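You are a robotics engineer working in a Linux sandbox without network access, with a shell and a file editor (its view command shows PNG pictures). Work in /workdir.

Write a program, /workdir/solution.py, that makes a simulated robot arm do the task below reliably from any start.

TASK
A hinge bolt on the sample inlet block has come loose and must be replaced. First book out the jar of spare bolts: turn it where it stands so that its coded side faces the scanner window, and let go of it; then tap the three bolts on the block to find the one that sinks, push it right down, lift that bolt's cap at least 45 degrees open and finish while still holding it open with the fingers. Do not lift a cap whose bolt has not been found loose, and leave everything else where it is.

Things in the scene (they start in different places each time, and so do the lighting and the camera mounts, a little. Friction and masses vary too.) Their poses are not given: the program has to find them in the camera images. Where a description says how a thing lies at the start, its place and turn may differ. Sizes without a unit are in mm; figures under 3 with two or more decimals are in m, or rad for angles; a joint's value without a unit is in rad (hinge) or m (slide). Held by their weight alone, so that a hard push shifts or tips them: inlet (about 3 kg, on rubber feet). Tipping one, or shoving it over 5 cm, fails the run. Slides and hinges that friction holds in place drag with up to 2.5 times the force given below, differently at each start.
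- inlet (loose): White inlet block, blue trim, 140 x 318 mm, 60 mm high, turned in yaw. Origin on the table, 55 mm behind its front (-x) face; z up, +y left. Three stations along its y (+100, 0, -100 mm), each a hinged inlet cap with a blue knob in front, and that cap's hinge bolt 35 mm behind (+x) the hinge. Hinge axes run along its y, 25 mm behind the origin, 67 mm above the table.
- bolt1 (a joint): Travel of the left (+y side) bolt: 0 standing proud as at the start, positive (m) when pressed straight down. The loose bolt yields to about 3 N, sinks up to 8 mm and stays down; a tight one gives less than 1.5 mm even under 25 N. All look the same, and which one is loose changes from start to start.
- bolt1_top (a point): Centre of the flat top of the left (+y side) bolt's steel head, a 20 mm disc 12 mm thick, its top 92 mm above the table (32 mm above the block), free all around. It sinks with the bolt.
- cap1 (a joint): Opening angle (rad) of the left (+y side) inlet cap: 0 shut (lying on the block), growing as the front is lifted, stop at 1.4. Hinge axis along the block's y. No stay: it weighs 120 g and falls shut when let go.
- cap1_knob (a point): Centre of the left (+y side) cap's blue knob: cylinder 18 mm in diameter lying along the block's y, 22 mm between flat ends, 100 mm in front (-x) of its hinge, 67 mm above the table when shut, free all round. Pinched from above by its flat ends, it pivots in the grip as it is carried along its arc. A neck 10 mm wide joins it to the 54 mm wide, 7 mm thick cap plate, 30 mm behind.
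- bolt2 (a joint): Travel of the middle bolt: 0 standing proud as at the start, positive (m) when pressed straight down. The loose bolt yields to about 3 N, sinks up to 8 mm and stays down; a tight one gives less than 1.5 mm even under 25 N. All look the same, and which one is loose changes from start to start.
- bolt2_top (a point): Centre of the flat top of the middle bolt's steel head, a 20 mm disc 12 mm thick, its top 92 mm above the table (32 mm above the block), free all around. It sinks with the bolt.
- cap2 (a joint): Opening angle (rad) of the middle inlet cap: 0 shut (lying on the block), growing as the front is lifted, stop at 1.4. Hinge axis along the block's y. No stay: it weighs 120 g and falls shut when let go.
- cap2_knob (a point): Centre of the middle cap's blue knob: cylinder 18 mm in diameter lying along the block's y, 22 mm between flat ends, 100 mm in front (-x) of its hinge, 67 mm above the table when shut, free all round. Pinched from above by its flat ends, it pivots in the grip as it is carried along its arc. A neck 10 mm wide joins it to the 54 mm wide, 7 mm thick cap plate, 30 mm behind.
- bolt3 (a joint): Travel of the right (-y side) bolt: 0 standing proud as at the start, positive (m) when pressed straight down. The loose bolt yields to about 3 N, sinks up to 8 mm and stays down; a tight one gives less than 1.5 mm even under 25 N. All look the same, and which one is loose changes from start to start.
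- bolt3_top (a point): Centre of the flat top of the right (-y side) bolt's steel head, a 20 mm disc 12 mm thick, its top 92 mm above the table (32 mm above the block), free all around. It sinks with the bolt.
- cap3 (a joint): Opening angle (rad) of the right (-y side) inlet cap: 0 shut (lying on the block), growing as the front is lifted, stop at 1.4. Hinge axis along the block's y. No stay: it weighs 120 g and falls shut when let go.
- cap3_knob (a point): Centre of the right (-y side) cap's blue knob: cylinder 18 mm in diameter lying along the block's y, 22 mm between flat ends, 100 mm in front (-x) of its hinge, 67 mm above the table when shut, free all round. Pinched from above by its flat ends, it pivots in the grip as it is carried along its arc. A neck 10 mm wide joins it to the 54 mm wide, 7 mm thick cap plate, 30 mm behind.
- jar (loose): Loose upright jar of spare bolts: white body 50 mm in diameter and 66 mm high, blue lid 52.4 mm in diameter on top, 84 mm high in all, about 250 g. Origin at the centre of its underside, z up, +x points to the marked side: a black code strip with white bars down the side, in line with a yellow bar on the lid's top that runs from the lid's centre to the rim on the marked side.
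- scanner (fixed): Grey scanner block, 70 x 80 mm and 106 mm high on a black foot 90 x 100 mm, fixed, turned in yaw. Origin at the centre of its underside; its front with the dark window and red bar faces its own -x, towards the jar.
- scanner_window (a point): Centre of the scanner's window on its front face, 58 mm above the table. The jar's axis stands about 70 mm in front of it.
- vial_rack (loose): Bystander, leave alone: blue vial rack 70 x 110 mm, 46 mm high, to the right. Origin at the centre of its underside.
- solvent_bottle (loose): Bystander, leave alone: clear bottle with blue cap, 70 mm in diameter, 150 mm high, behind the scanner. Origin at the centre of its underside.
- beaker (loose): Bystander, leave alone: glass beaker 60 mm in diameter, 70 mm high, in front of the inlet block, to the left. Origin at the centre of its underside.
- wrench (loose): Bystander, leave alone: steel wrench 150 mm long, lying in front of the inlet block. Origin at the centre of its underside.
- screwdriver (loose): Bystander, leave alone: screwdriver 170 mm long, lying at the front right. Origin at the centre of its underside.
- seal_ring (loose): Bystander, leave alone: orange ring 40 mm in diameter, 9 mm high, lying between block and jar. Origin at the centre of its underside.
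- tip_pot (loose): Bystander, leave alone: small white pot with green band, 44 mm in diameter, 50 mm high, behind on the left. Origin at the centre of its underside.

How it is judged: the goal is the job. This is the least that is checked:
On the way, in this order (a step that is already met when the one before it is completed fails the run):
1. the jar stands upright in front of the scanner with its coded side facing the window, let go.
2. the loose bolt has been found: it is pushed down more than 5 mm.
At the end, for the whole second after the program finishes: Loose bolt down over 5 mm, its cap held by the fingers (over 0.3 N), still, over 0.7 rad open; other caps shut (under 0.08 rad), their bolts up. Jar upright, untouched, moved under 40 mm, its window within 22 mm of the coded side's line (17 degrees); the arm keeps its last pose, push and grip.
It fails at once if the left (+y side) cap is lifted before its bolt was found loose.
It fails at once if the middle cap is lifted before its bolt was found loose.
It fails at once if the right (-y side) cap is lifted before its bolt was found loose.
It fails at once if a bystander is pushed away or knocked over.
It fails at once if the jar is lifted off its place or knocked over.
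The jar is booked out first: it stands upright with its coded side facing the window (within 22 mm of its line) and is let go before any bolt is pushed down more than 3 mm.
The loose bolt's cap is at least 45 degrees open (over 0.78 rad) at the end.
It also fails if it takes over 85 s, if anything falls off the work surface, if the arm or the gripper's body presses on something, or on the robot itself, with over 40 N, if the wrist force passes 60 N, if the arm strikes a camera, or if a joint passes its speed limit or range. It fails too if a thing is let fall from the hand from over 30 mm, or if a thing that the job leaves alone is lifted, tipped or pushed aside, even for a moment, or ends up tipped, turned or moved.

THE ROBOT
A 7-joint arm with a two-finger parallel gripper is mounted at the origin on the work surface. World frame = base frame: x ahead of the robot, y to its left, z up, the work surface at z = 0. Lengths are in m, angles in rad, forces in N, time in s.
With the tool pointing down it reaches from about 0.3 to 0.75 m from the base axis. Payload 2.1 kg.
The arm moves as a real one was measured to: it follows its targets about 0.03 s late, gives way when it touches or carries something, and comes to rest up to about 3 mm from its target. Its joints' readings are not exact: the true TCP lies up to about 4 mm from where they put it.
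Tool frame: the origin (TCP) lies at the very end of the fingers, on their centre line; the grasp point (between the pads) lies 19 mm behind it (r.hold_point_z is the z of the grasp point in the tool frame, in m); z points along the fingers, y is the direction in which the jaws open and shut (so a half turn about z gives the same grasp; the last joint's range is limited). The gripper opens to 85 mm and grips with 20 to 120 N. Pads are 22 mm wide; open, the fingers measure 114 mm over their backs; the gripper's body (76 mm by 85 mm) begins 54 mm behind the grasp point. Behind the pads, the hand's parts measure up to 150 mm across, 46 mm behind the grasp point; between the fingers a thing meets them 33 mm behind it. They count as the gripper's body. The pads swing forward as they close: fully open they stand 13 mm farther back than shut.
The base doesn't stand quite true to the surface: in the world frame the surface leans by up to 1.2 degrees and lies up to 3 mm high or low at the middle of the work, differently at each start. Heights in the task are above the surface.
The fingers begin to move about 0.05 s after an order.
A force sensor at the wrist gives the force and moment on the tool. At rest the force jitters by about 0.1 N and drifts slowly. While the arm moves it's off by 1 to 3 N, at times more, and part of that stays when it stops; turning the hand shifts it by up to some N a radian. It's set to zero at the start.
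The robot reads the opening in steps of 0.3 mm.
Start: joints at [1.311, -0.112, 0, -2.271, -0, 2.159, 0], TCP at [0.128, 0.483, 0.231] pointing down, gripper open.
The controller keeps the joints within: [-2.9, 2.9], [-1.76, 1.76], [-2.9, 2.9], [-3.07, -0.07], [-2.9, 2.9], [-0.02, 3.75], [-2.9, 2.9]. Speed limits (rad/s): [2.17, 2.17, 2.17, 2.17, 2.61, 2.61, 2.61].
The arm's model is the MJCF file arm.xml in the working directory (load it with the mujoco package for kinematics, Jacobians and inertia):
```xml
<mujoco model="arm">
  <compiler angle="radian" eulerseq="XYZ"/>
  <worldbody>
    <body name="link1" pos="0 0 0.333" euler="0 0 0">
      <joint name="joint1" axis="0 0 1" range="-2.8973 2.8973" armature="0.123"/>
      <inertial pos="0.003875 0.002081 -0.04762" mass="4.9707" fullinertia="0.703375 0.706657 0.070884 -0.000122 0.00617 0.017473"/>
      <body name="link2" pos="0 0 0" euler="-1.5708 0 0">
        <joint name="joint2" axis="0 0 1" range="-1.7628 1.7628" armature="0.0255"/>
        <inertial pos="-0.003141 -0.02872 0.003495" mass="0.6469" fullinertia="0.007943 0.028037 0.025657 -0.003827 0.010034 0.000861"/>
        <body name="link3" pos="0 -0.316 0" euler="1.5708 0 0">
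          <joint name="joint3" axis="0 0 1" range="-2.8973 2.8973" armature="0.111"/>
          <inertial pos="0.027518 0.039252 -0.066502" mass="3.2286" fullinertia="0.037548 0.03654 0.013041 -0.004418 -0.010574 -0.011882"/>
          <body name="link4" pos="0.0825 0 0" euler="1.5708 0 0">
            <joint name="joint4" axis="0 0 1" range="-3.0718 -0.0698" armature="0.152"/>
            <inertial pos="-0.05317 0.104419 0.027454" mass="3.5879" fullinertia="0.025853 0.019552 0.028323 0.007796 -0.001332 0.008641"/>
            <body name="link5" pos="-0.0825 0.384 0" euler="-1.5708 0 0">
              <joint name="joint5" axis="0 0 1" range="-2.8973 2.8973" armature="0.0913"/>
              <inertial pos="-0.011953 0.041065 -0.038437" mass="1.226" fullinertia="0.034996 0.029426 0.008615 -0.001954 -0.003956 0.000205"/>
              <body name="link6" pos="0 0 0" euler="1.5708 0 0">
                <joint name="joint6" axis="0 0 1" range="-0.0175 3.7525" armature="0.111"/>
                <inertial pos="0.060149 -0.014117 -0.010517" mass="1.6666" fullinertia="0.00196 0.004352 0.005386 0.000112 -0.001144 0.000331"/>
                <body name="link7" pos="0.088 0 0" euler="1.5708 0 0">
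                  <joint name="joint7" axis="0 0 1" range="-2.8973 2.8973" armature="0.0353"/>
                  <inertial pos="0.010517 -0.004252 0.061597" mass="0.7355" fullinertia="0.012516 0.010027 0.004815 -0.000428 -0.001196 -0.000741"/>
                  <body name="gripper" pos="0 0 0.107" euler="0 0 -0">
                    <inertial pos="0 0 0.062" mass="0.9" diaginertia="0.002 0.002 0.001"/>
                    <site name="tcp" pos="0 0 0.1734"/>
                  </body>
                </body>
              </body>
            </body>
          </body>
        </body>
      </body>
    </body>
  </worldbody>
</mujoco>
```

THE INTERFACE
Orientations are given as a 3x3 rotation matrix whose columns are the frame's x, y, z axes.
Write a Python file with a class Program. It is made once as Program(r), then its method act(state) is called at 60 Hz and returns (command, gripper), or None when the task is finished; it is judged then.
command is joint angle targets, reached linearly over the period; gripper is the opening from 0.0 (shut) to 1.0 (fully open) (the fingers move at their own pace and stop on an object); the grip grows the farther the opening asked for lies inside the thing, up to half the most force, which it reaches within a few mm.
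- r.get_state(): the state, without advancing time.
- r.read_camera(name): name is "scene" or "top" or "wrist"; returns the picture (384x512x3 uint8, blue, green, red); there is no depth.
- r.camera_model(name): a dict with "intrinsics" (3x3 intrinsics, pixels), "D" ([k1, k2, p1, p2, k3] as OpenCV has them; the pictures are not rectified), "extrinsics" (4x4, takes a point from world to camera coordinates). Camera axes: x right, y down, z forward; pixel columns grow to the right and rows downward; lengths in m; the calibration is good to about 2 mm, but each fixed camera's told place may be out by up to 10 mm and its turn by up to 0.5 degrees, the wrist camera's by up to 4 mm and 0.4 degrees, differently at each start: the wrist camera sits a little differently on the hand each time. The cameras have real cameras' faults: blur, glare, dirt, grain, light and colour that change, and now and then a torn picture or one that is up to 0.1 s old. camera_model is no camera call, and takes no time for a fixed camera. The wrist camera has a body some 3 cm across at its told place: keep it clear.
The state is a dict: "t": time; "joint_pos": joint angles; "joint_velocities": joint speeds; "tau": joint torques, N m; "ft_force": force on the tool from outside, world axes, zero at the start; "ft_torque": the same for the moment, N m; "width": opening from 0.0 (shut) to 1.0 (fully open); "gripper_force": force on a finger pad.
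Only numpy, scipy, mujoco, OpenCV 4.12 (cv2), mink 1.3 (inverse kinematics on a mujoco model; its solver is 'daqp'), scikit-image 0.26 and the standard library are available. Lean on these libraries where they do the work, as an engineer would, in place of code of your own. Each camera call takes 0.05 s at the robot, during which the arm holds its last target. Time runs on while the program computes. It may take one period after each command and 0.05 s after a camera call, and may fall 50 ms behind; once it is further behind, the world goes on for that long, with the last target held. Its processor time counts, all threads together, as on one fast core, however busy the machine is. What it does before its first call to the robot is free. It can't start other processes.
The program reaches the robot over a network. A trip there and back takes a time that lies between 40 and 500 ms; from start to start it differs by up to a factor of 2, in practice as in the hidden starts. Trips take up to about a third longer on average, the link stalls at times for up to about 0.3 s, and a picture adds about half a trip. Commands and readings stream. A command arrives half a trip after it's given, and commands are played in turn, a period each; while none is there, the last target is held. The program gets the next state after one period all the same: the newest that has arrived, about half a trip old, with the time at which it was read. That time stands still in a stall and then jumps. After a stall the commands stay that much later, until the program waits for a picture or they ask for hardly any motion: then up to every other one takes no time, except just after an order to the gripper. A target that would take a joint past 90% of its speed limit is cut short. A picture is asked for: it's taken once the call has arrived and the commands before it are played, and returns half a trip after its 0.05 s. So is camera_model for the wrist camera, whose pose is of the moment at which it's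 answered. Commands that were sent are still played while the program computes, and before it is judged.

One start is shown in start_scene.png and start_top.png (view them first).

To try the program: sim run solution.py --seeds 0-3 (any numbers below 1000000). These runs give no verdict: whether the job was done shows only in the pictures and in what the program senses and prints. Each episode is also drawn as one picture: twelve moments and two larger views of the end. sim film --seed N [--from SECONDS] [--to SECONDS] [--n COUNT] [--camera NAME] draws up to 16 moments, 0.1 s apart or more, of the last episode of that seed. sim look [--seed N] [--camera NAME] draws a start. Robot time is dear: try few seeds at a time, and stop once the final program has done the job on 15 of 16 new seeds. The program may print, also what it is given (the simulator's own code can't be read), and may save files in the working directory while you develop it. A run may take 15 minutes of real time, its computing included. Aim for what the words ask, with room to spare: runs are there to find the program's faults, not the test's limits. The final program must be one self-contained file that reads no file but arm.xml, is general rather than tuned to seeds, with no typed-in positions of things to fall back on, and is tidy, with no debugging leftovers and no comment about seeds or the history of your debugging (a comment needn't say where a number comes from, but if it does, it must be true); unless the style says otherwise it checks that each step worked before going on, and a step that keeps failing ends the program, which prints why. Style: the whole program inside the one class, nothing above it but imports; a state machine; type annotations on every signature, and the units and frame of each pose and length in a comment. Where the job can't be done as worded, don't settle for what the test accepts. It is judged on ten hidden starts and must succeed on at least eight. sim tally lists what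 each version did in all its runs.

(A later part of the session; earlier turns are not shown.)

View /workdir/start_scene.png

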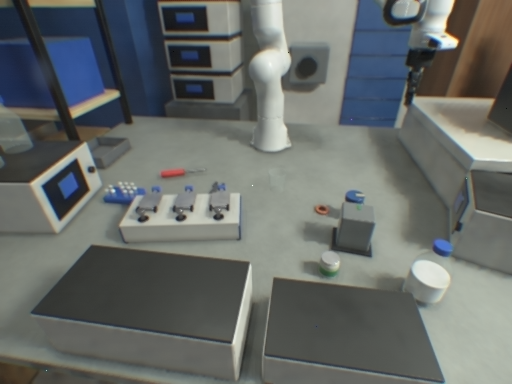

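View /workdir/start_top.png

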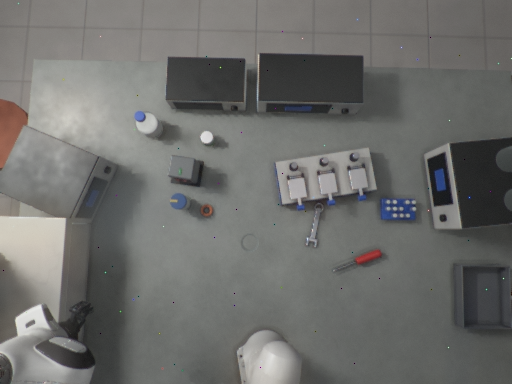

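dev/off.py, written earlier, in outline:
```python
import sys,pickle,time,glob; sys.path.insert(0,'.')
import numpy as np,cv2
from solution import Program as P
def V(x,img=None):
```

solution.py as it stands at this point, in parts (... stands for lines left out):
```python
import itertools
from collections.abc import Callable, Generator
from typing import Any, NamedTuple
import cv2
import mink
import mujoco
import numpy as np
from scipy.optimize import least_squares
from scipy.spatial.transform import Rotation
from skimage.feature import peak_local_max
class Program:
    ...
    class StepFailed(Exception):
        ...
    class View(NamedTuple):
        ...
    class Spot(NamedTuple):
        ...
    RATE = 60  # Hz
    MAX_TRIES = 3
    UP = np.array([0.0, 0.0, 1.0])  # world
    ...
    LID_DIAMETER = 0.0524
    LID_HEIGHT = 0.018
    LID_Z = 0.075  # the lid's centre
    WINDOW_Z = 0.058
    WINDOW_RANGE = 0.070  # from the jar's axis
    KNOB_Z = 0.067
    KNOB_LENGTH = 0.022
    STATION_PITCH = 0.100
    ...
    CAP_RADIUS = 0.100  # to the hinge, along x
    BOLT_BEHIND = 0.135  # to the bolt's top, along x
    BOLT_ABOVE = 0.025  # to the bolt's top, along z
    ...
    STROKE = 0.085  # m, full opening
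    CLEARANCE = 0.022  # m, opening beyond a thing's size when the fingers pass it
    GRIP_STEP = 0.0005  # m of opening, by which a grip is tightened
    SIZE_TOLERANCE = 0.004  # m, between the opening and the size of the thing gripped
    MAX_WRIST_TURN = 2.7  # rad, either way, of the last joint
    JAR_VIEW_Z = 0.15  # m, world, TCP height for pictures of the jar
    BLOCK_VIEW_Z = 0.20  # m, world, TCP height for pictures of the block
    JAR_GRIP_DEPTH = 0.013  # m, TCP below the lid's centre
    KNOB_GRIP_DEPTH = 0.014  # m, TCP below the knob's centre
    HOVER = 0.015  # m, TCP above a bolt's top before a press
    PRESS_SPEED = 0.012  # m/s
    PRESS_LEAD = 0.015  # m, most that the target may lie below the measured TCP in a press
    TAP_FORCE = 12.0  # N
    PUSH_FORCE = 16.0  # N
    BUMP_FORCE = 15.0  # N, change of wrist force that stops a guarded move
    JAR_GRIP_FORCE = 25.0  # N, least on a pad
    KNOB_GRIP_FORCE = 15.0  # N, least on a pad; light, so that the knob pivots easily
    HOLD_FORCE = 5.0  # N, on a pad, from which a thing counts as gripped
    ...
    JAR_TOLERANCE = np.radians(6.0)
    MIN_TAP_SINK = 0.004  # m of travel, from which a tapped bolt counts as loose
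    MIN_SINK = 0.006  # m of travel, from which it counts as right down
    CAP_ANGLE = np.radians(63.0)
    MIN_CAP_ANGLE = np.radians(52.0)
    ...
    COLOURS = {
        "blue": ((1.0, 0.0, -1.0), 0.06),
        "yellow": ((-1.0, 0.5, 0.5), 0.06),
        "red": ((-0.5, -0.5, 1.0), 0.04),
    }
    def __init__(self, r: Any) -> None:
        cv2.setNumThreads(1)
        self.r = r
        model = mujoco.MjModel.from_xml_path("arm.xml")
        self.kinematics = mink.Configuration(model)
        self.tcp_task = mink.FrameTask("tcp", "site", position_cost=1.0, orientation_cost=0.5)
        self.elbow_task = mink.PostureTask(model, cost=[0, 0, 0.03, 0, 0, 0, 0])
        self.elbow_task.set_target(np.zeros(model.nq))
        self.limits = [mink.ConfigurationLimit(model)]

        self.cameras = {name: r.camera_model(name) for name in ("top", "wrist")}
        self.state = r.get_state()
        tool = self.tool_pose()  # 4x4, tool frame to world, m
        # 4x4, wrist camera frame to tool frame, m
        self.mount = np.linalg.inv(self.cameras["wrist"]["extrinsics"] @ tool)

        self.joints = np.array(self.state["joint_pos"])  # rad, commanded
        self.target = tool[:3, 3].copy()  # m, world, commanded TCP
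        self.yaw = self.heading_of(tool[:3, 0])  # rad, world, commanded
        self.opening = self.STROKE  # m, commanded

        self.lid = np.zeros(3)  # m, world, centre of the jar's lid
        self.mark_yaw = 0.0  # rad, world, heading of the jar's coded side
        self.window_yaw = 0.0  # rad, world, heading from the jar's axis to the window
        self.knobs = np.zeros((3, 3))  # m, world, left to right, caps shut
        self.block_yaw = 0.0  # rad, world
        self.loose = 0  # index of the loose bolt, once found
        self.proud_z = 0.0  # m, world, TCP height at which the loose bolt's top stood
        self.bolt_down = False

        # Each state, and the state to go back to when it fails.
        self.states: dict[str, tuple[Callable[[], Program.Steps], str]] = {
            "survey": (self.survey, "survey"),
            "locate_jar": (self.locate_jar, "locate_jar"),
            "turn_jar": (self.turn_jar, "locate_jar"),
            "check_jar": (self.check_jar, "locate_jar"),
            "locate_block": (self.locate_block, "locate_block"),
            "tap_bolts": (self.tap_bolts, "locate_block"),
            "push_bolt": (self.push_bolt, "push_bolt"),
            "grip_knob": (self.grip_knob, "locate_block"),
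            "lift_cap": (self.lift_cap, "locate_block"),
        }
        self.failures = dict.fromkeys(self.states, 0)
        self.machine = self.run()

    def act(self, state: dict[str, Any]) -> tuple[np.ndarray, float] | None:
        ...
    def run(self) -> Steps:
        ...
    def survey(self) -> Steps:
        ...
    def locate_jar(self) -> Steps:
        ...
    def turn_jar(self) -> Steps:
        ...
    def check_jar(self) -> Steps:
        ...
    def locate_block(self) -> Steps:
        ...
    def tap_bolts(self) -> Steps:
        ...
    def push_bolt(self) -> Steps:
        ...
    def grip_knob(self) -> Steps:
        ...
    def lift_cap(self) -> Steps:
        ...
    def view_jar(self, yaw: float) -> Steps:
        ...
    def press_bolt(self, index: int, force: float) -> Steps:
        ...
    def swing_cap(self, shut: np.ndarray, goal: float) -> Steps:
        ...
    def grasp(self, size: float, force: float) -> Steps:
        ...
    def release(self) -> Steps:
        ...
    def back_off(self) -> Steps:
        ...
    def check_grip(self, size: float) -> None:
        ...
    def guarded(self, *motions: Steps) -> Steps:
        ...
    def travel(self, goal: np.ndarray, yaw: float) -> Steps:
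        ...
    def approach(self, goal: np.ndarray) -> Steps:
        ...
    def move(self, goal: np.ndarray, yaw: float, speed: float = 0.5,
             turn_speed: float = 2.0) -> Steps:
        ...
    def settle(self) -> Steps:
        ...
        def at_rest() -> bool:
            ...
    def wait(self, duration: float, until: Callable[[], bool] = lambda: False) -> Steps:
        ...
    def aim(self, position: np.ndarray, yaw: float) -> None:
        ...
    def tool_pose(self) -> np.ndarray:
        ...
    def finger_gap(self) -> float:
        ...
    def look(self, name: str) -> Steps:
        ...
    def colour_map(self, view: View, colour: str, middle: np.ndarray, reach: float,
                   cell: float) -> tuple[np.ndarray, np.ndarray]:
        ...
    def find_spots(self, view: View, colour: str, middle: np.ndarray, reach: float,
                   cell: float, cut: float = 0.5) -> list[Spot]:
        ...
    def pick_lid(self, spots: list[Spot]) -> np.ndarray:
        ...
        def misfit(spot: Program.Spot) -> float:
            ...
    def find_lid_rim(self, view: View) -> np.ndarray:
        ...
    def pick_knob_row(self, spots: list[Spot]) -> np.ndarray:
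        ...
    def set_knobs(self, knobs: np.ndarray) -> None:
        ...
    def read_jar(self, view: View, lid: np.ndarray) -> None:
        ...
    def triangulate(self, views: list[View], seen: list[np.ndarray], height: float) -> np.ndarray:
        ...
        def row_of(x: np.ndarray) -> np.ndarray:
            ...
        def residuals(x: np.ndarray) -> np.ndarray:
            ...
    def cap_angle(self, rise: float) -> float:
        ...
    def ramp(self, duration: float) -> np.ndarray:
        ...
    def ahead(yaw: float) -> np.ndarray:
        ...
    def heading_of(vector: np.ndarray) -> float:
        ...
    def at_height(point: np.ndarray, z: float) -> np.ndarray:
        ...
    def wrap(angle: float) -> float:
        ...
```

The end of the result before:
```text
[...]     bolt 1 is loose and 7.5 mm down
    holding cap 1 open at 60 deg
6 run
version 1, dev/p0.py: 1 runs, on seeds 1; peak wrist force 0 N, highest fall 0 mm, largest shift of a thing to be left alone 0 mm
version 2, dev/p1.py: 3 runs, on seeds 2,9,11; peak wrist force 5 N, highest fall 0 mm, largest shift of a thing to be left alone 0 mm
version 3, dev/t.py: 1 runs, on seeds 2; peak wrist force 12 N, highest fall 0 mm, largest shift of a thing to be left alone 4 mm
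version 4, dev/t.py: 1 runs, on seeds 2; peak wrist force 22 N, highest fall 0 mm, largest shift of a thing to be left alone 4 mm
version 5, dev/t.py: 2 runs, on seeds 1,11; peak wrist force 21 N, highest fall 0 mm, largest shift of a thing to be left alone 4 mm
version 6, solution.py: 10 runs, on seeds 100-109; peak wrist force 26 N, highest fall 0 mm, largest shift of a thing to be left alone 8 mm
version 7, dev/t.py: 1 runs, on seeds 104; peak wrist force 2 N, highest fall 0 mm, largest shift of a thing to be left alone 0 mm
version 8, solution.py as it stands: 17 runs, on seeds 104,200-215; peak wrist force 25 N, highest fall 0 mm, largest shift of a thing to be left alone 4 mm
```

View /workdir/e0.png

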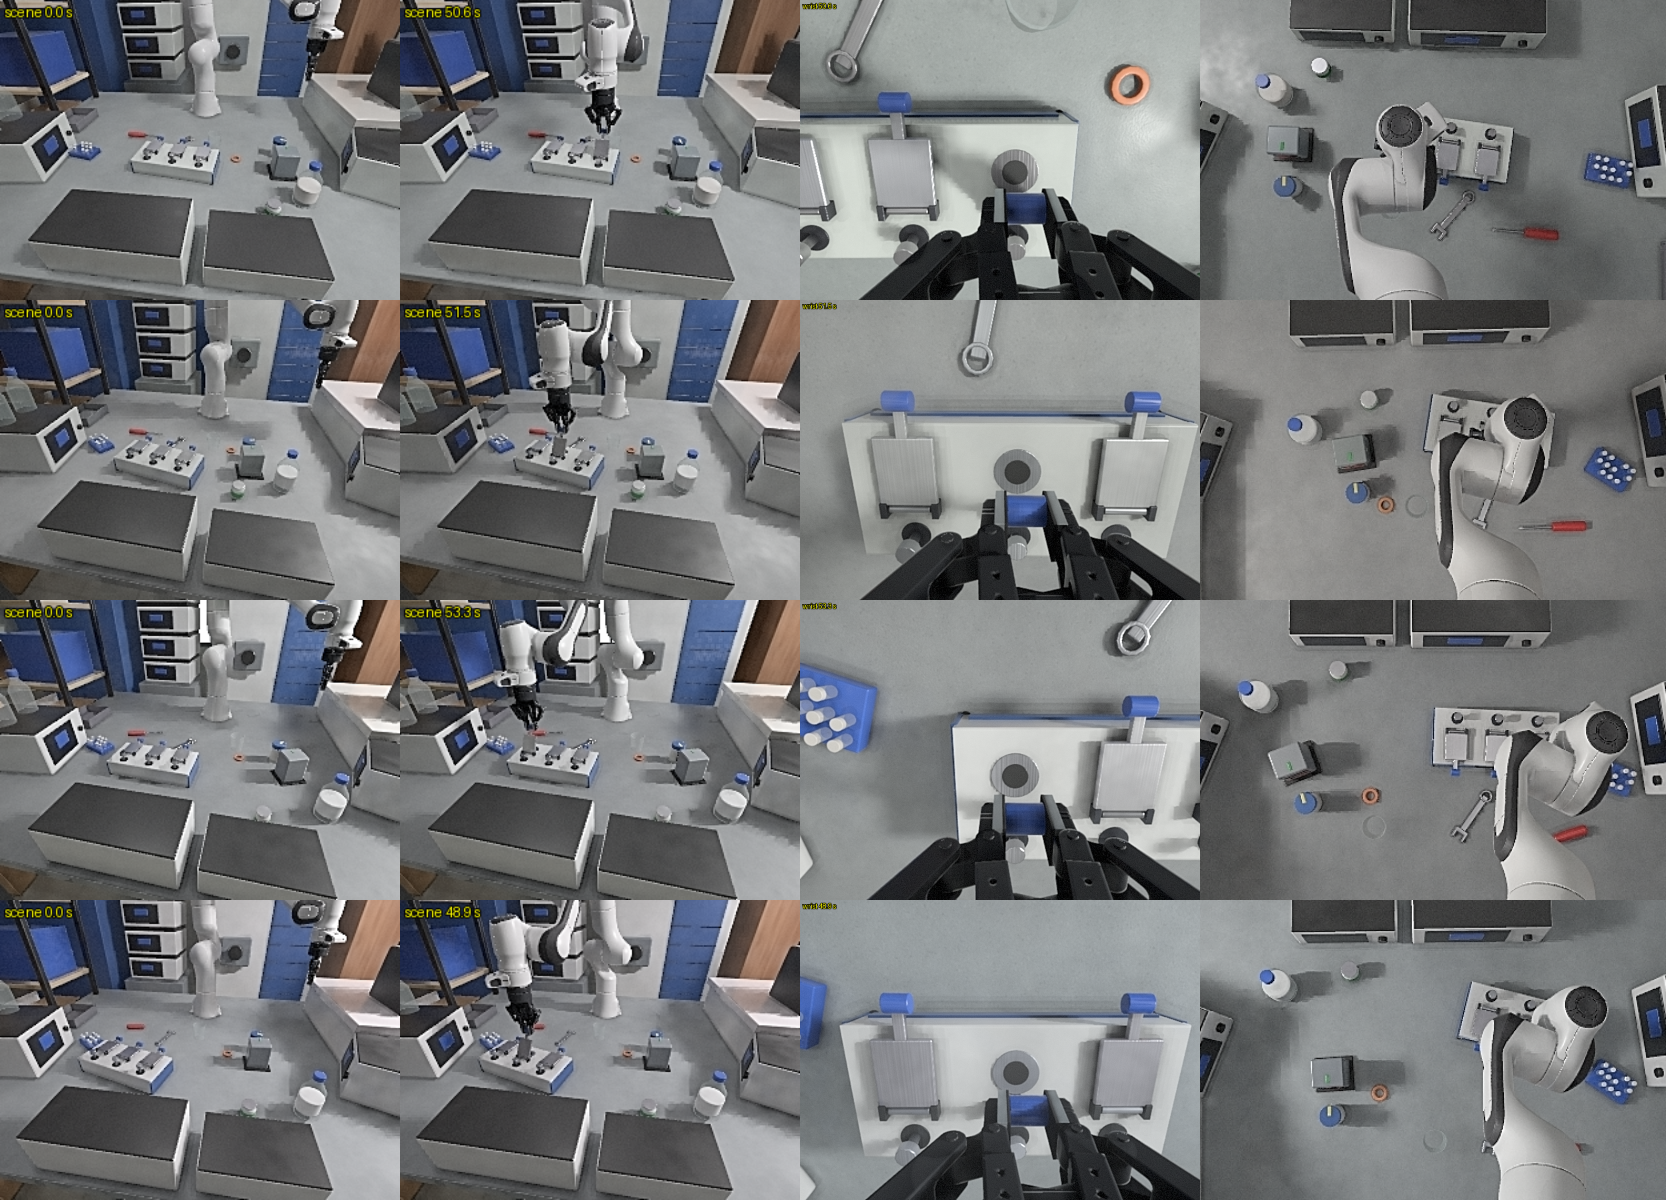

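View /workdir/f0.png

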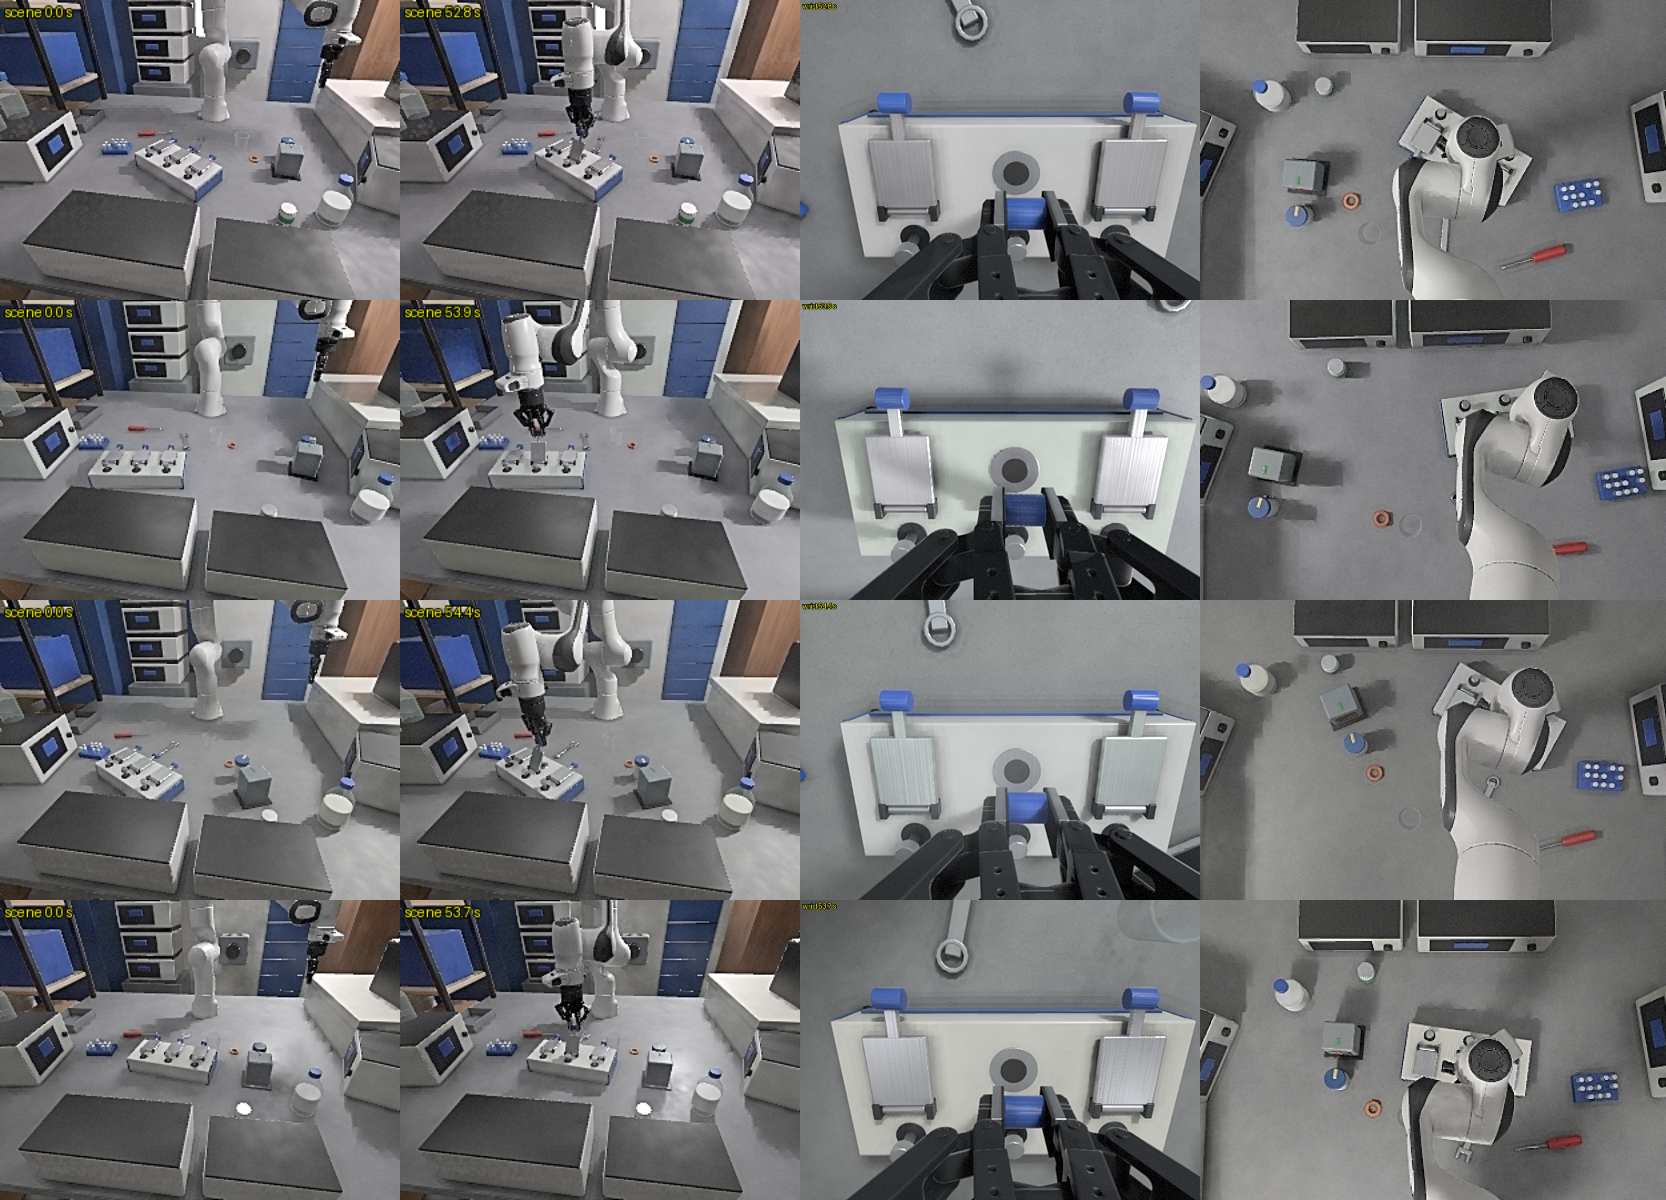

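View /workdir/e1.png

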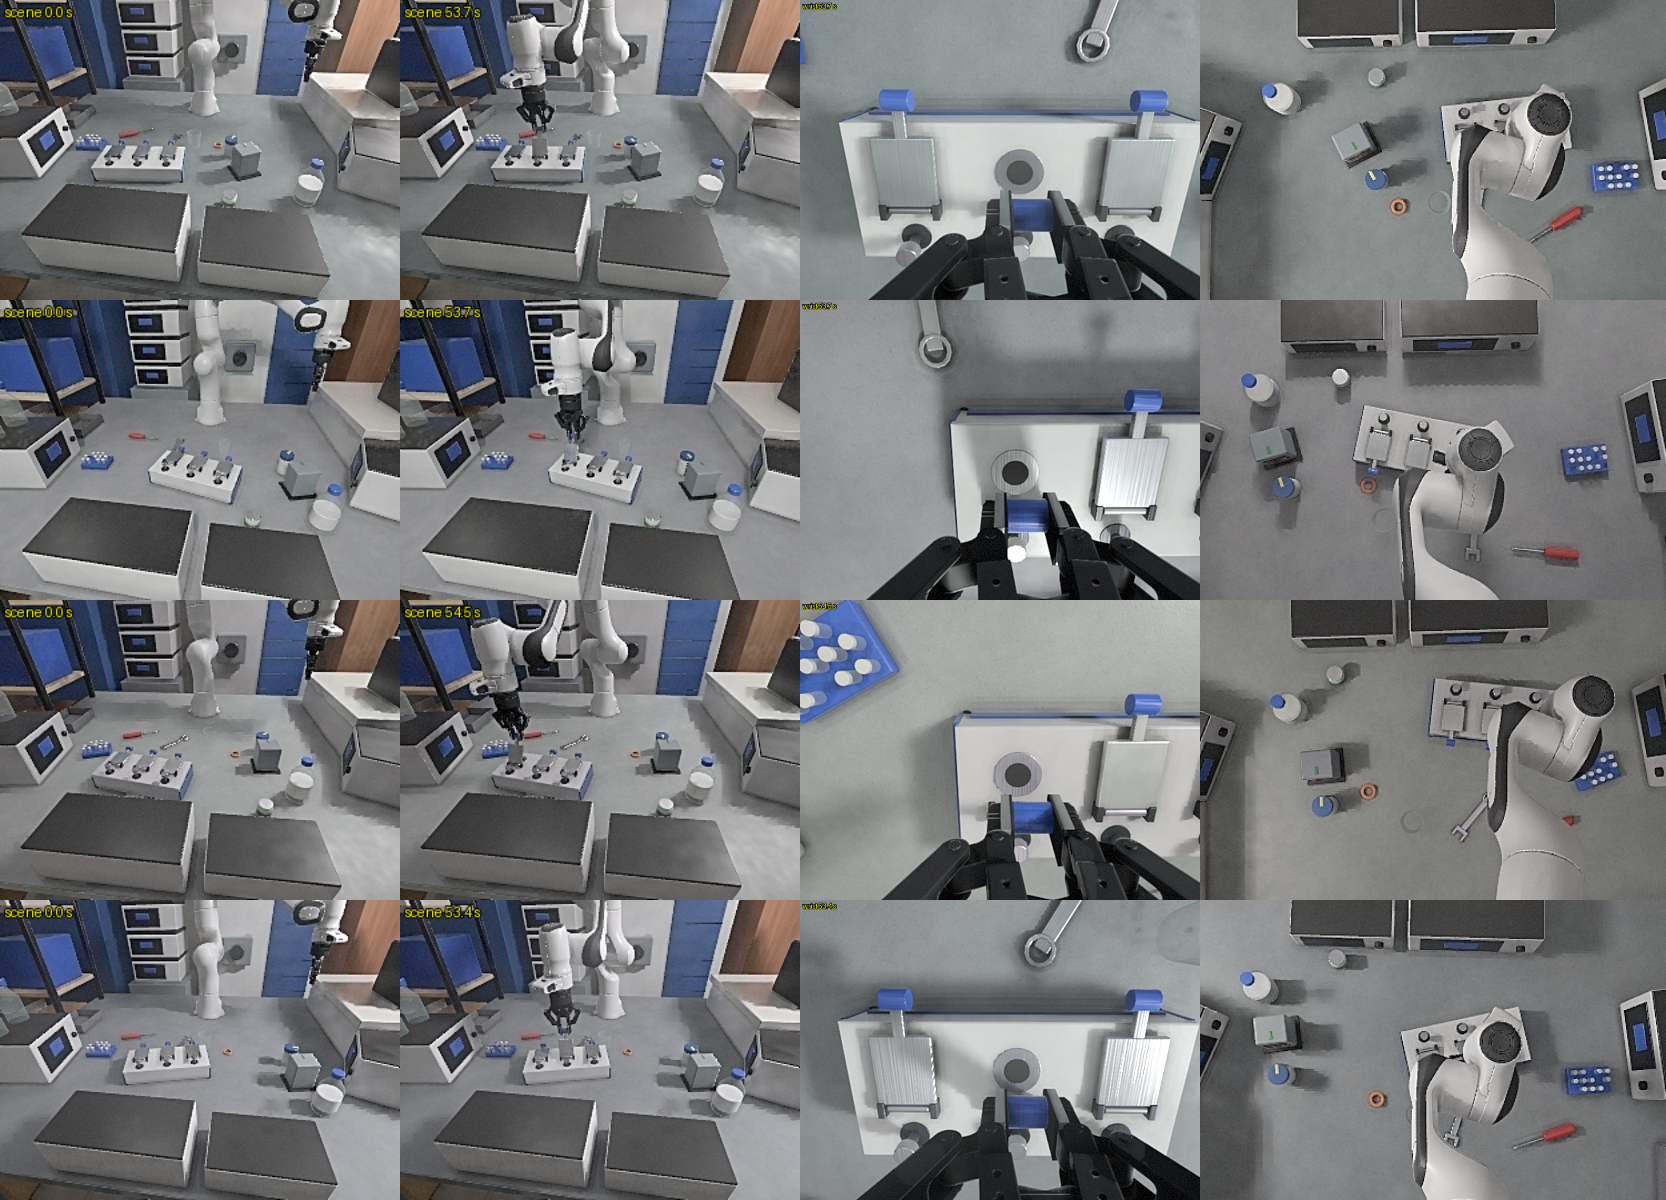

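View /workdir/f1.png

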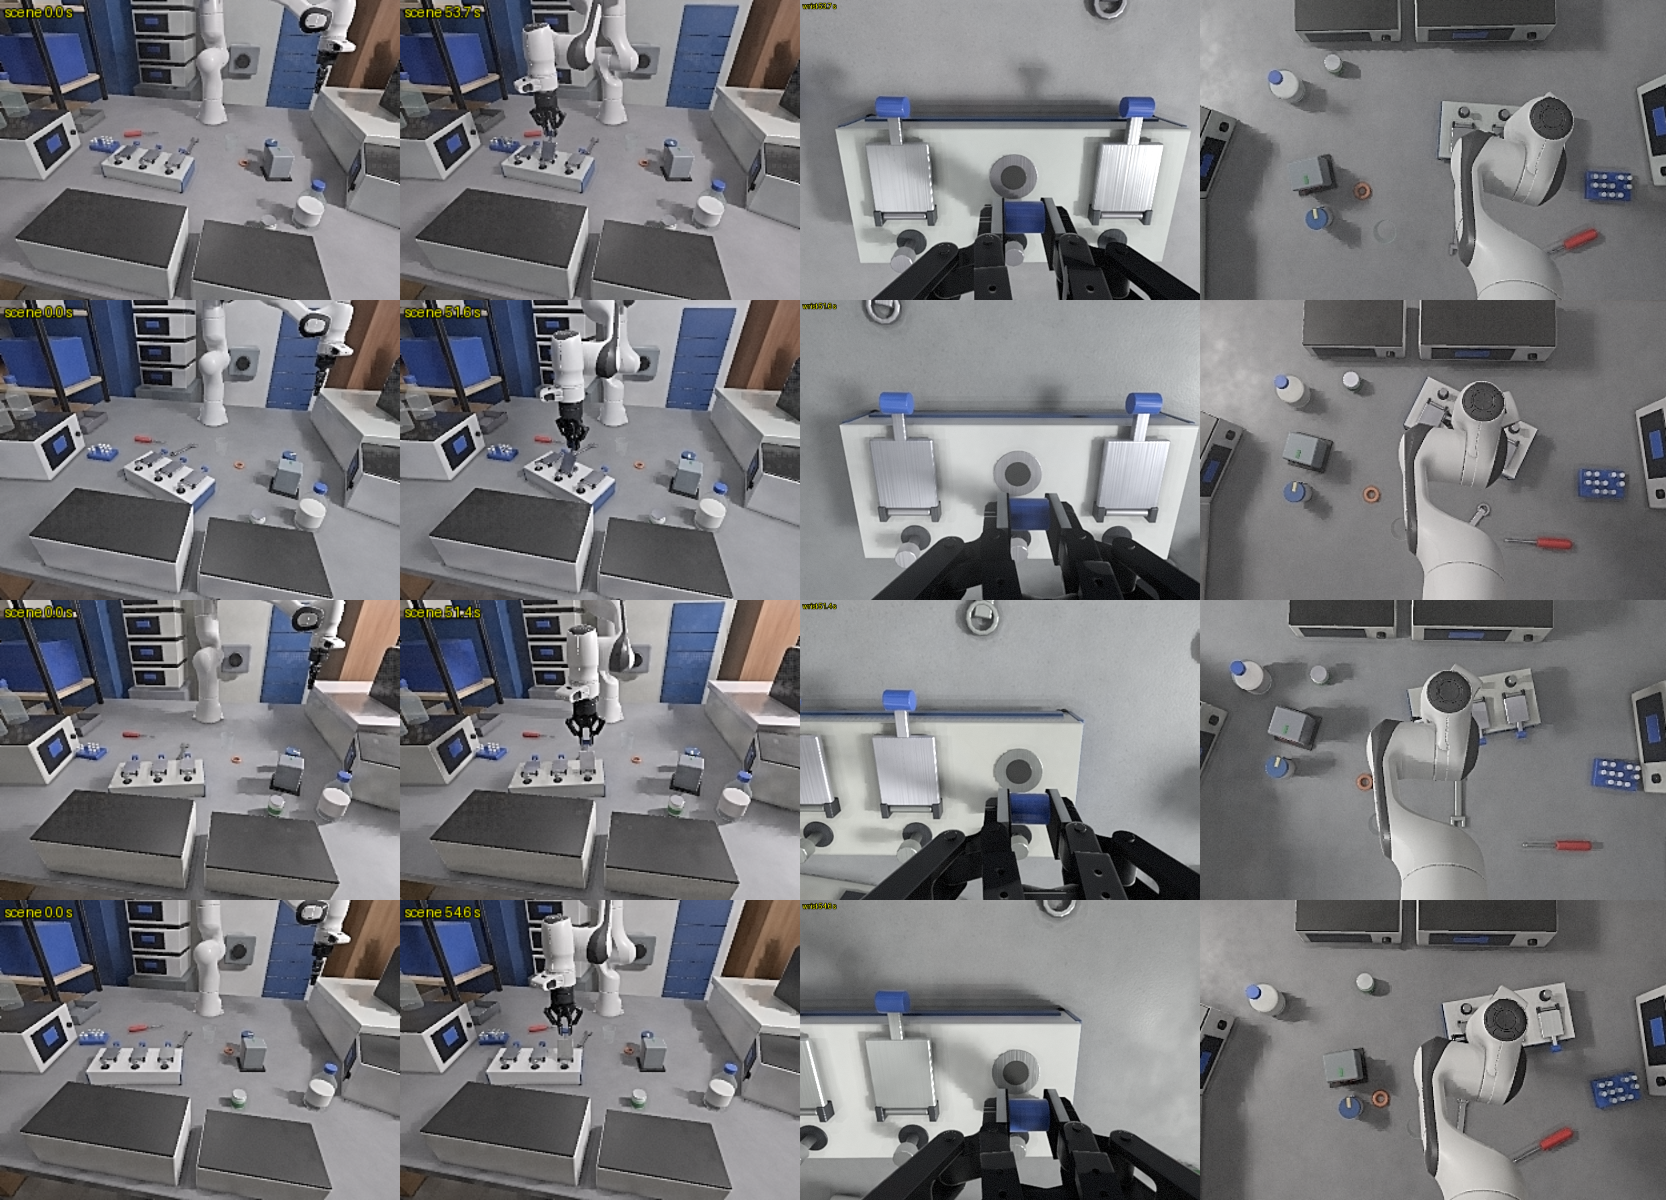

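```bash
cd /workdir; cat > dev/shift.py <<'E'
from off import *
# jar and block before/after from the saved wrist views of the logged runs
for f in ('l_46611','l_38689','l_5685'):
    L,W=pickle.load(open(f'dev/{f}.pkl','rb')); mk=lambda w:P.View(w[1].astype(np.float32),*w[2:])
    vs=[mk(w) for w in W if w[0]=='locate_jar']; c=[mk(w) for w in W if w[0]=='check_jar'][0]
    sp=p.find_spots(mk(W[0]),'blue',np.array([.5,0,.075]),.55,.002); p.lid=p.pick_lid(sp)
    out=[]
    for v in (vs[-1],c):
        l=p.find_lid_rim(v); ax=l-[0,0,.017]
        b=max([s for s in p.find_spots(v,'red',ax,.13,.001) if s.length>2.2*s.width and s.length>.035],key=lambda s:s.contrast).centre
        out.append((l-b)[:2])
    print(f,'jar shift relative to the fixed scanner, mm',np.linalg.norm(out[1]-out[0])*1e3)
E
python dev/shift.py; python -m pyflakes solution.py 2>&1 | head; sed -n 1,420p solution.py
```

```text
l_46611 jar shift relative to the fixed scanner, mm 4.201013917348212
l_38689 jar shift relative to the fixed scanner, mm 2.5167010462176203
l_5685 jar shift relative to the fixed scanner, mm 4.137451326638921
import itertools
from collections.abc import Callable, Generator
from typing import Any, NamedTuple

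import cv2
import mink
import mujoco
import numpy as np
from scipy.optimize import least_squares
from scipy.spatial.transform import Rotation
from skimage.feature import peak_local_max


class Program:
    """Books out the jar, finds and sinks the loose bolt, and holds that bolt's cap open.

    A state machine: each state is a generator that sets the targets, yields once per control
    period and returns the next state's name. A state whose check fails raises StepFailed; the
    hand then backs off and the machine goes back to an earlier state. When one state has failed
    MAX_TRIES times, the program ends and prints why.

    Units are m, rad, N and s. Positions are in the world (base) frame unless a comment says
    otherwise. The tool always points down, so its pose is the TCP's position and a yaw: the
    heading of the tool's x axis about world z. The jaws close across that heading.
    """

    class StepFailed(Exception):
        """A state's check did not pass."""

    class View(NamedTuple):
        image: np.ndarray  # BGR, float32
        intrinsics: np.ndarray  # 3x3, pixels
        distortion: np.ndarray  # OpenCV coefficients
        pose: np.ndarray  # 4x4, camera frame to world, m

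    class Spot(NamedTuple):
        centre: np.ndarray  # m, world, on the level plane in which it was sought
        length: float  # m, long axis of the equivalent ellipse
        width: float  # m, short axis of the equivalent ellipse
        heading: float  # rad, world yaw of the long axis, up to a half turn
        contrast: float  # peak of the colour index

    Steps = Generator[None, None, Any]

    RATE = 60  # Hz
    MAX_TRIES = 3
    UP = np.array([0.0, 0.0, 1.0])  # world

    # The things: sizes in m, heights (_Z) in m above the table.
    LID_DIAMETER = 0.0524
    LID_HEIGHT = 0.018
    LID_Z = 0.075  # the lid's centre
    WINDOW_Z = 0.058
    WINDOW_RANGE = 0.070  # from the jar's axis
    KNOB_Z = 0.067
    KNOB_LENGTH = 0.022
    STATION_PITCH = 0.100
    # Offsets from a shut cap's knob, m, block frame.
    CAP_RADIUS = 0.100  # to the hinge, along x
    BOLT_BEHIND = 0.135  # to the bolt's top, along x
    BOLT_ABOVE = 0.025  # to the bolt's top, along z

    # The hand.
    STROKE = 0.085  # m, full opening
    CLEARANCE = 0.022  # m, opening beyond a thing's size when the fingers pass it
    GRIP_STEP = 0.0005  # m of opening, by which a grip is tightened
    SIZE_TOLERANCE = 0.004  # m, between the opening and the size of the thing gripped
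    MAX_WRIST_TURN = 2.7  # rad, either way, of the last joint
    JAR_VIEW_Z = 0.15  # m, world, TCP height for pictures of the jar
    BLOCK_VIEW_Z = 0.20  # m, world, TCP height for pictures of the block
    JAR_GRIP_DEPTH = 0.013  # m, TCP below the lid's centre
    KNOB_GRIP_DEPTH = 0.014  # m, TCP below the knob's centre
    HOVER = 0.015  # m, TCP above a bolt's top before a press
    PRESS_SPEED = 0.012  # m/s
    PRESS_LEAD = 0.015  # m, most that the target may lie below the measured TCP in a press
    TAP_FORCE = 12.0  # N
    PUSH_FORCE = 16.0  # N
    BUMP_FORCE = 15.0  # N, change of wrist force that stops a guarded move
    JAR_GRIP_FORCE = 25.0  # N, least on a pad
    KNOB_GRIP_FORCE = 15.0  # N, least on a pad; light, so that the knob pivots easily
    HOLD_FORCE = 5.0  # N, on a pad, from which a thing counts as gripped

    # What counts as done; angles in rad.
    JAR_TOLERANCE = np.radians(6.0)
    MIN_TAP_SINK = 0.004  # m of travel, from which a tapped bolt counts as loose
    MIN_SINK = 0.006  # m of travel, from which it counts as right down
    CAP_ANGLE = np.radians(63.0)
    MIN_CAP_ANGLE = np.radians(52.0)

    # Weights of blue, green and red in each colour index, and the least peak that counts.
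    COLOURS = {
        "blue": ((1.0, 0.0, -1.0), 0.06),
        "yellow": ((-1.0, 0.5, 0.5), 0.06),
        "red": ((-0.5, -0.5, 1.0), 0.04),
    }

    def __init__(self, r: Any) -> None:
        cv2.setNumThreads(1)
        self.r = r
        model = mujoco.MjModel.from_xml_path("arm.xml")
        self.kinematics = mink.Configuration(model)
        self.tcp_task = mink.FrameTask("tcp", "site", position_cost=1.0, orientation_cost=0.5)
        self.elbow_task = mink.PostureTask(model, cost=[0, 0, 0.03, 0, 0, 0, 0])
        self.elbow_task.set_target(np.zeros(model.nq))
        self.limits = [mink.ConfigurationLimit(model)]

        self.cameras = {name: r.camera_model(name) for name in ("top", "wrist")}
        self.state = r.get_state()
        tool = self.tool_pose()  # 4x4, tool frame to world, m
        # 4x4, wrist camera frame to tool frame, m
        self.mount = np.linalg.inv(self.cameras["wrist"]["extrinsics"] @ tool)

        self.joints = np.array(self.state["joint_pos"])  # rad, commanded
        self.target = tool[:3, 3].copy()  # m, world, commanded TCP
        self.yaw = self.heading_of(tool[:3, 0])  # rad, world, commanded
        self.opening = self.STROKE  # m, commanded

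        self.lid = np.zeros(3)  # m, world, centre of the jar's lid
        self.mark_yaw = 0.0  # rad, world, heading of the jar's coded side
        self.window_yaw = 0.0  # rad, world, heading from the jar's axis to the window
        self.knobs = np.zeros((3, 3))  # m, world, left to right, caps shut
        self.block_yaw = 0.0  # rad, world
        self.loose = 0  # index of the loose bolt, once found
        self.proud_z = 0.0  # m, world, TCP height at which the loose bolt's top stood
        self.bolt_down = False

        # Each state, and the state to go back to when it fails.
        self.states: dict[str, tuple[Callable[[], Program.Steps], str]] = {
            "survey": (self.survey, "survey"),
            "locate_jar": (self.locate_jar, "locate_jar"),
            "turn_jar": (self.turn_jar, "locate_jar"),
            "check_jar": (self.check_jar, "locate_jar"),
            "locate_block": (self.locate_block, "locate_block"),
            "tap_bolts": (self.tap_bolts, "locate_block"),
            "push_bolt": (self.push_bolt, "push_bolt"),
            "grip_knob": (self.grip_knob, "locate_block"),
            "lift_cap": (self.lift_cap, "locate_block"),
        }
        self.failures = dict.fromkeys(self.states, 0)
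        self.machine = self.run()

    def act(self, state: dict[str, Any]) -> tuple[np.ndarray, float] | None:
        self.state = state
        try:
            next(self.machine)
        except StopIteration:
            return None
        return self.joints, self.opening / self.STROKE

    def run(self) -> Steps:
        name = "survey"
        while name != "done":
            step, fallback = self.states[name]
            try:
                name = yield from step()
            except self.StepFailed as reason:
                self.failures[name] += 1
                print(f"{name} failed: {reason}")
                yield from self.back_off()
                if self.failures[name] >= self.MAX_TRIES:
                    print(f"giving up: {name} failed {self.MAX_TRIES} times")
                    return
                name = fallback

    # ------------------------------------------------------------------ states

    def survey(self) -> Steps:
        """Finds jar and block roughly with the top camera."""
        view = yield from self.look("top")
        middle = np.array([0.5, 0.0, self.LID_Z])  # m, world, middle of the arm's reach
        cut = 0.5 - 0.12 * self.failures["survey"]  # a lower cut takes in parts paled by glare
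        spots = self.find_spots(view, "blue", middle, reach=0.55, cell=0.002, cut=cut)  # m
        spots = [s for s in spots if 0.25 < np.linalg.norm(s.centre[:2]) < 0.80]  # m, from base
        self.lid = self.pick_lid(spots)
        self.set_knobs(self.pick_knob_row(spots))
        return "locate_jar"

    def locate_jar(self) -> Steps:
        """Measures the lid, its mark and the scanner's window with the wrist camera."""
        self.opening = self.STROKE
        shift = 0.3 * self.failures["locate_jar"]  # rad, a new viewpoint escapes glare and dirt
        views, seen = [], []
        for yaw in (self.window_yaw + 1.3 - shift, self.window_yaw - shift):
            view, lid = yield from self.view_jar(yaw)
            views.append(view)
            seen.append(lid[None])
        self.lid = self.triangulate(views, seen, self.LID_Z)[0]
        self.read_jar(views[-1], seen[-1][0])
        return "turn_jar"

    def turn_jar(self) -> Steps:
        """Turns the jar by its lid where it stands, and lets go."""
        turn = self.wrap(self.window_yaw - self.mark_yaw)
        # Centring the turn on the window's heading keeps the open fingers beside the scanner.
        bearing = self.heading_of(self.lid)
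        slack = self.MAX_WRIST_TURN - abs(turn) / 2
        yaw = float(np.clip(self.window_yaw, bearing - slack, bearing + slack)) - turn / 2
        self.opening = self.LID_DIAMETER + self.CLEARANCE
        yield from self.move(self.at_height(self.lid, self.JAR_VIEW_Z), yaw)
        yield from self.approach(self.lid - self.JAR_GRIP_DEPTH * self.UP)
        yield from self.grasp(self.LID_DIAMETER, self.JAR_GRIP_FORCE)
        yield from self.guarded(self.move(self.target, yaw + turn, turn_speed=1.2))
        yield from self.settle()
        self.check_grip(self.LID_DIAMETER)
        yield from self.release()
        return "check_jar"

    def check_jar(self) -> Steps:
        """Checks from above that the coded side faces the window."""
        view, lid = yield from self.view_jar(self.window_yaw)
        self.read_jar(view, lid)
        error = self.wrap(self.mark_yaw - self.window_yaw)
        if abs(error) > self.JAR_TOLERANCE:
            raise self.StepFailed(f"the code points {np.degrees(error):.0f} deg off the window")
        print(f"jar booked out, its code {np.degrees(abs(error)):.1f} deg off the window")
        return "locate_block"

    def locate_block(self) -> Steps:
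        """Measures the knobs from two opposite sides, which cancels the camera's offset."""
        self.opening = self.STROKE
        # The camera stays behind the front face, whose blue trim would merge with the knobs.
        behind = 0.035 + 0.012 * self.failures["locate_block"]  # m, block x, from the knobs
        cut = 0.45 - 0.1 * self.failures["locate_block"]  # as in survey
        over = self.knobs[1] + behind * self.ahead(self.block_yaw)  # m, world
        views, seen = [], []
        for yaw in (self.block_yaw - np.pi / 2, self.block_yaw + np.pi / 2):
            place = over - self.mount[1, 3] * self.ahead(yaw - np.pi / 2)  # m, world
            yield from self.travel(self.at_height(place, self.BLOCK_VIEW_Z), yaw)
            view = yield from self.look("wrist")
            spots = self.find_spots(view, "blue", self.knobs[1],
                                    reach=0.15, cell=0.001, cut=cut)  # m
            views.append(view)
            seen.append(self.pick_knob_row(spots))
        self.set_knobs(self.triangulate(views, seen, self.KNOB_Z))
        return "grip_knob" if self.bolt_down else "tap_bolts"

    def tap_bolts(self) -> Steps:
        """Taps all three bolts; the loose one ends below the line through the other two."""
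        heights = np.zeros(3)  # m, world, TCP on each bolt
        for index in range(3):
            heights[index] = yield from self.press_bolt(index, self.TAP_FORCE)
        loose = int(np.argmin(heights))
        tight = [index for index in range(3) if index != loose]
        proud_z = float(np.polyval(np.polyfit(tight, heights[tight], 1), loose))
        if proud_z - heights[loose] < self.MIN_TAP_SINK:
            raise self.StepFailed(f"no bolt sank, tops at {np.round(heights * 1e3, 1)} mm")
        self.loose, self.proud_z = loose, proud_z
        return "push_bolt"

    def push_bolt(self) -> Steps:
        """Pushes the loose bolt right down."""
        sink = self.proud_z - (yield from self.press_bolt(self.loose, self.PUSH_FORCE))  # m
        if sink < self.MIN_SINK:
            raise self.StepFailed(f"bolt {self.loose + 1} is only {sink * 1e3:.1f} mm down")
        self.bolt_down = True
        print(f"bolt {self.loose + 1} is loose and {sink * 1e3:.1f} mm down")
        return "grip_knob"

    def grip_knob(self) -> Steps:
        """Pinches the flat ends of the loose bolt's knob from above."""
        # m, world; the touch on the bolts gives the height better than the camera does
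        knob = self.at_height(self.knobs[self.loose], self.proud_z - self.BOLT_ABOVE)
        self.opening = self.KNOB_LENGTH + self.CLEARANCE
        yield from self.travel(knob + 0.045 * self.UP, self.block_yaw)  # m, above the bolts
        yield from self.approach(knob - self.KNOB_GRIP_DEPTH * self.UP)
        yield from self.grasp(self.KNOB_LENGTH, self.KNOB_GRIP_FORCE)
        return "lift_cap"

    def lift_cap(self) -> Steps:
        """Carries the knob along its arc and holds it; lays the cap down again on a failure."""
        shut = self.target  # m, world, commanded TCP with the cap shut
        shut_z = self.tool_pose()[2, 3]  # m, world, measured
        try:
            yield from self.guarded(self.swing_cap(shut, self.CAP_ANGLE), self.settle(),
                                    self.wait(0.5))
            self.check_grip(self.KNOB_LENGTH)
            reached = self.cap_angle(self.tool_pose()[2, 3] - shut_z)
            if reached < self.MIN_CAP_ANGLE:
                raise self.StepFailed(f"the cap opened only {np.degrees(reached):.0f} deg")
        except self.StepFailed:
            yield from self.swing_cap(shut, 0.0)
            raise
        print(f"holding cap {self.loose + 1} open at {np.degrees(reached):.0f} deg")
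        return "done"

    # ------------------------------------------------------------------ skills

    def view_jar(self, yaw: float) -> Steps:
        """Looks down at the jar; returns the view and the lid's centre in it (m, world)."""
        # m, along tool x from the jar's axis; each retry looks at the lid from a new angle
        past = 0.025 - 0.03 * min(self.failures["locate_jar"] + self.failures["check_jar"], 2)
        place = self.at_height(self.lid, self.JAR_VIEW_Z) + past * self.ahead(yaw)  # m, world
        yield from self.travel(place, yaw)
        view = yield from self.look("wrist")
        return view, self.find_lid_rim(view)

    def press_bolt(self, index: int, force: float) -> Steps:
        """Presses a bolt with the shut fingers; returns the TCP's height on it (m, world)."""
        top = (self.knobs[index] + self.BOLT_BEHIND * self.ahead(self.block_yaw)
               + self.BOLT_ABOVE * self.UP)  # m, world
        hover = top + self.HOVER * self.UP  # m, world
        self.opening = 0.0
        yield from self.travel(hover, self.block_yaw)
        yield from self.settle()
        rest = self.state["ft_force"][2]
        deadline = self.state["t"] + 6.0
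        while self.state["ft_force"][2] - rest < force:
            height = self.tool_pose()[2, 3]  # m, world
            if height < top[2] - 0.020 or self.state["t"] > deadline:  # m, past any travel
                raise self.StepFailed(f"bolt {index + 1} did not push back")
            # Limiting the lead limits the force, however late the readings are.
            lower = max(self.target[2] - self.PRESS_SPEED / self.RATE, height - self.PRESS_LEAD)
            self.aim(self.at_height(self.target, lower), self.yaw)
            yield
        yield from self.wait(0.35)
        height = float(self.tool_pose()[2, 3])  # m, world
        yield from self.move(hover, self.yaw)
        return height

    def swing_cap(self, shut: np.ndarray, goal: float) -> Steps:
        """Swings the held cap to the angle `goal`; `shut` is the TCP (m, world) at angle 0."""
        start = self.cap_angle(self.target[2] - shut[2])
        for share in self.ramp(3.0):
            angle = start + share * (goal - start)
            arc = (1 - np.cos(angle)) * self.ahead(self.block_yaw) + np.sin(angle) * self.UP
            self.aim(shut + self.CAP_RADIUS * arc, self.block_yaw)
            yield

    def grasp(self, size: float, force: float) -> Steps:
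        """Closes on a thing that is `size` (m) wide, and tightens until `force` is reached."""
        self.opening = size - 2 * self.GRIP_STEP
        yield from self.wait(1.5, until=lambda: self.state["gripper_force"] > self.HOLD_FORCE)
        yield from self.wait(0.2)
        while self.state["gripper_force"] < force and self.opening > size - self.SIZE_TOLERANCE:
            self.opening -= self.GRIP_STEP
            yield from self.wait(0.45)
        self.check_grip(size)

    def release(self) -> Steps:
        """Opens the fingers clear of what they hold."""
        self.opening = min(self.finger_gap() + self.CLEARANCE, self.STROKE)
        clear = self.opening - self.SIZE_TOLERANCE  # m, opening
        yield from self.wait(2.0, until=lambda: self.finger_gap() > clear)
        if self.finger_gap() <= clear:
            raise self.StepFailed("the fingers did not open")

    def back_off(self) -> Steps:
        """Lets go and rises clear of the work."""
        if self.opening > 0.0 and self.state["gripper_force"] > 1.0:
            self.opening = min(self.finger_gap() + self.CLEARANCE, self.STROKE)
            yield from self.wait(0.8)
        clear_z = max(self.target[2], self.JAR_VIEW_Z)  # m, world
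        yield from self.move(self.at_height(self.target, clear_z), self.yaw, speed=0.15)

    def check_grip(self, size: float) -> None:
        """Fails unless the pads press on a thing that is `size` (m) wide."""
        gap, force = self.finger_gap(), self.state["gripper_force"]
        if force < self.HOLD_FORCE or abs(gap - size) > self.SIZE_TOLERANCE:
            raise self.StepFailed(f"no grip: {gap * 1e3:.1f} mm between the pads, {force:.1f} N")

    def guarded(self, *motions: Steps) -> Steps:
        """Plays motions in turn; fails if the wrist force changes by more than BUMP_FORCE."""
        rest = self.state["ft_force"]  # N, world
        for _ in itertools.chain(*motions):
            yield
            force = np.linalg.norm(self.state["ft_force"] - rest)
            if force > self.BUMP_FORCE:
                raise self.StepFailed(f"the hand met an unexpected {force:.0f} N")

    # ------------------------------------------------------------------ motion

    def travel(self, goal: np.ndarray, yaw: float) -> Steps:
        """Goes to `goal` (m, world), crossing at the higher of the two heights."""
        level = max(self.target[2], goal[2])  # m, world
        if level - self.target[2] > 0.002:  # m
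            yield from self.move(self.at_height(self.target, level), self.yaw)
        yield from self.move(self.at_height(goal, level), yaw)
        if level - goal[2] > 0.002:  # m
            yield from self.move(goal, yaw, speed=0.18)

    def approach(self, goal: np.ndarray) -> Steps:
        """Moves slowly to `goal` (m, world), watching the force, and trims the resting error."""
        yield from self.settle()
        yield from self.guarded(self.move(goal, self.yaw, speed=0.10), self.settle())
        error = np.clip(goal - self.tool_pose()[:3, 3], -0.003, 0.003)  # m, world
        if np.linalg.norm(error[:2]) > 0.001:  # m
            yield from self.move(goal + error, self.yaw)

    def move(self, goal: np.ndarray, yaw: float, speed: float = 0.5,
             turn_speed: float = 2.0) -> Steps:
        """Moves straight to `goal` (m, world) and `yaw`; the speeds (m/s, rad/s) are peaks."""
        start, start_yaw = self.target, self.yaw
        distance = np.linalg.norm(goal - start)  # m
        wrist_turn = abs(yaw - start_yaw - self.heading_of(goal) + self.heading_of(start))  # rad
        duration = max(1.875 * distance / speed, 1.875 * wrist_turn / turn_speed,
                       0.35 + 1.8 * np.sqrt(distance))
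        for share in self.ramp(duration):
            self.aim(start + share * (goal - start), start_yaw + share * (yaw - start_yaw))
            yield

    def settle(self) -> Steps:
        """Waits until the readings show the arm at rest at its target."""
        def at_rest() -> bool:
            return bool(np.abs(self.state["joint_velocities"]).max() < 0.01
                        and np.abs(self.state["joint_pos"] - self.joints).max() < 0.02)

        yield from self.wait(0.15)
        yield from self.wait(1.0, until=at_rest)

    def wait(self, duration: float, until: Callable[[], bool] = lambda: False) -> Steps:
        """Holds the targets for `duration` (s) on the robot's clock, or until a test passes."""
        end = self.state["t"] + duration
        while self.state["t"] < end and not until():
            yield

    def aim(self, position: np.ndarray, yaw: float) -> None:
        """Sets the joint targets for the TCP at `position` (m, world), pointing down."""
        rotation = mink.SO3.from_rpy_radians(np.pi, 0.0, yaw)
        self.tcp_task.set_target(mink.SE3.from_rotation_and_translation(rotation, position))
        self.kinematics.update(self.joints)
```

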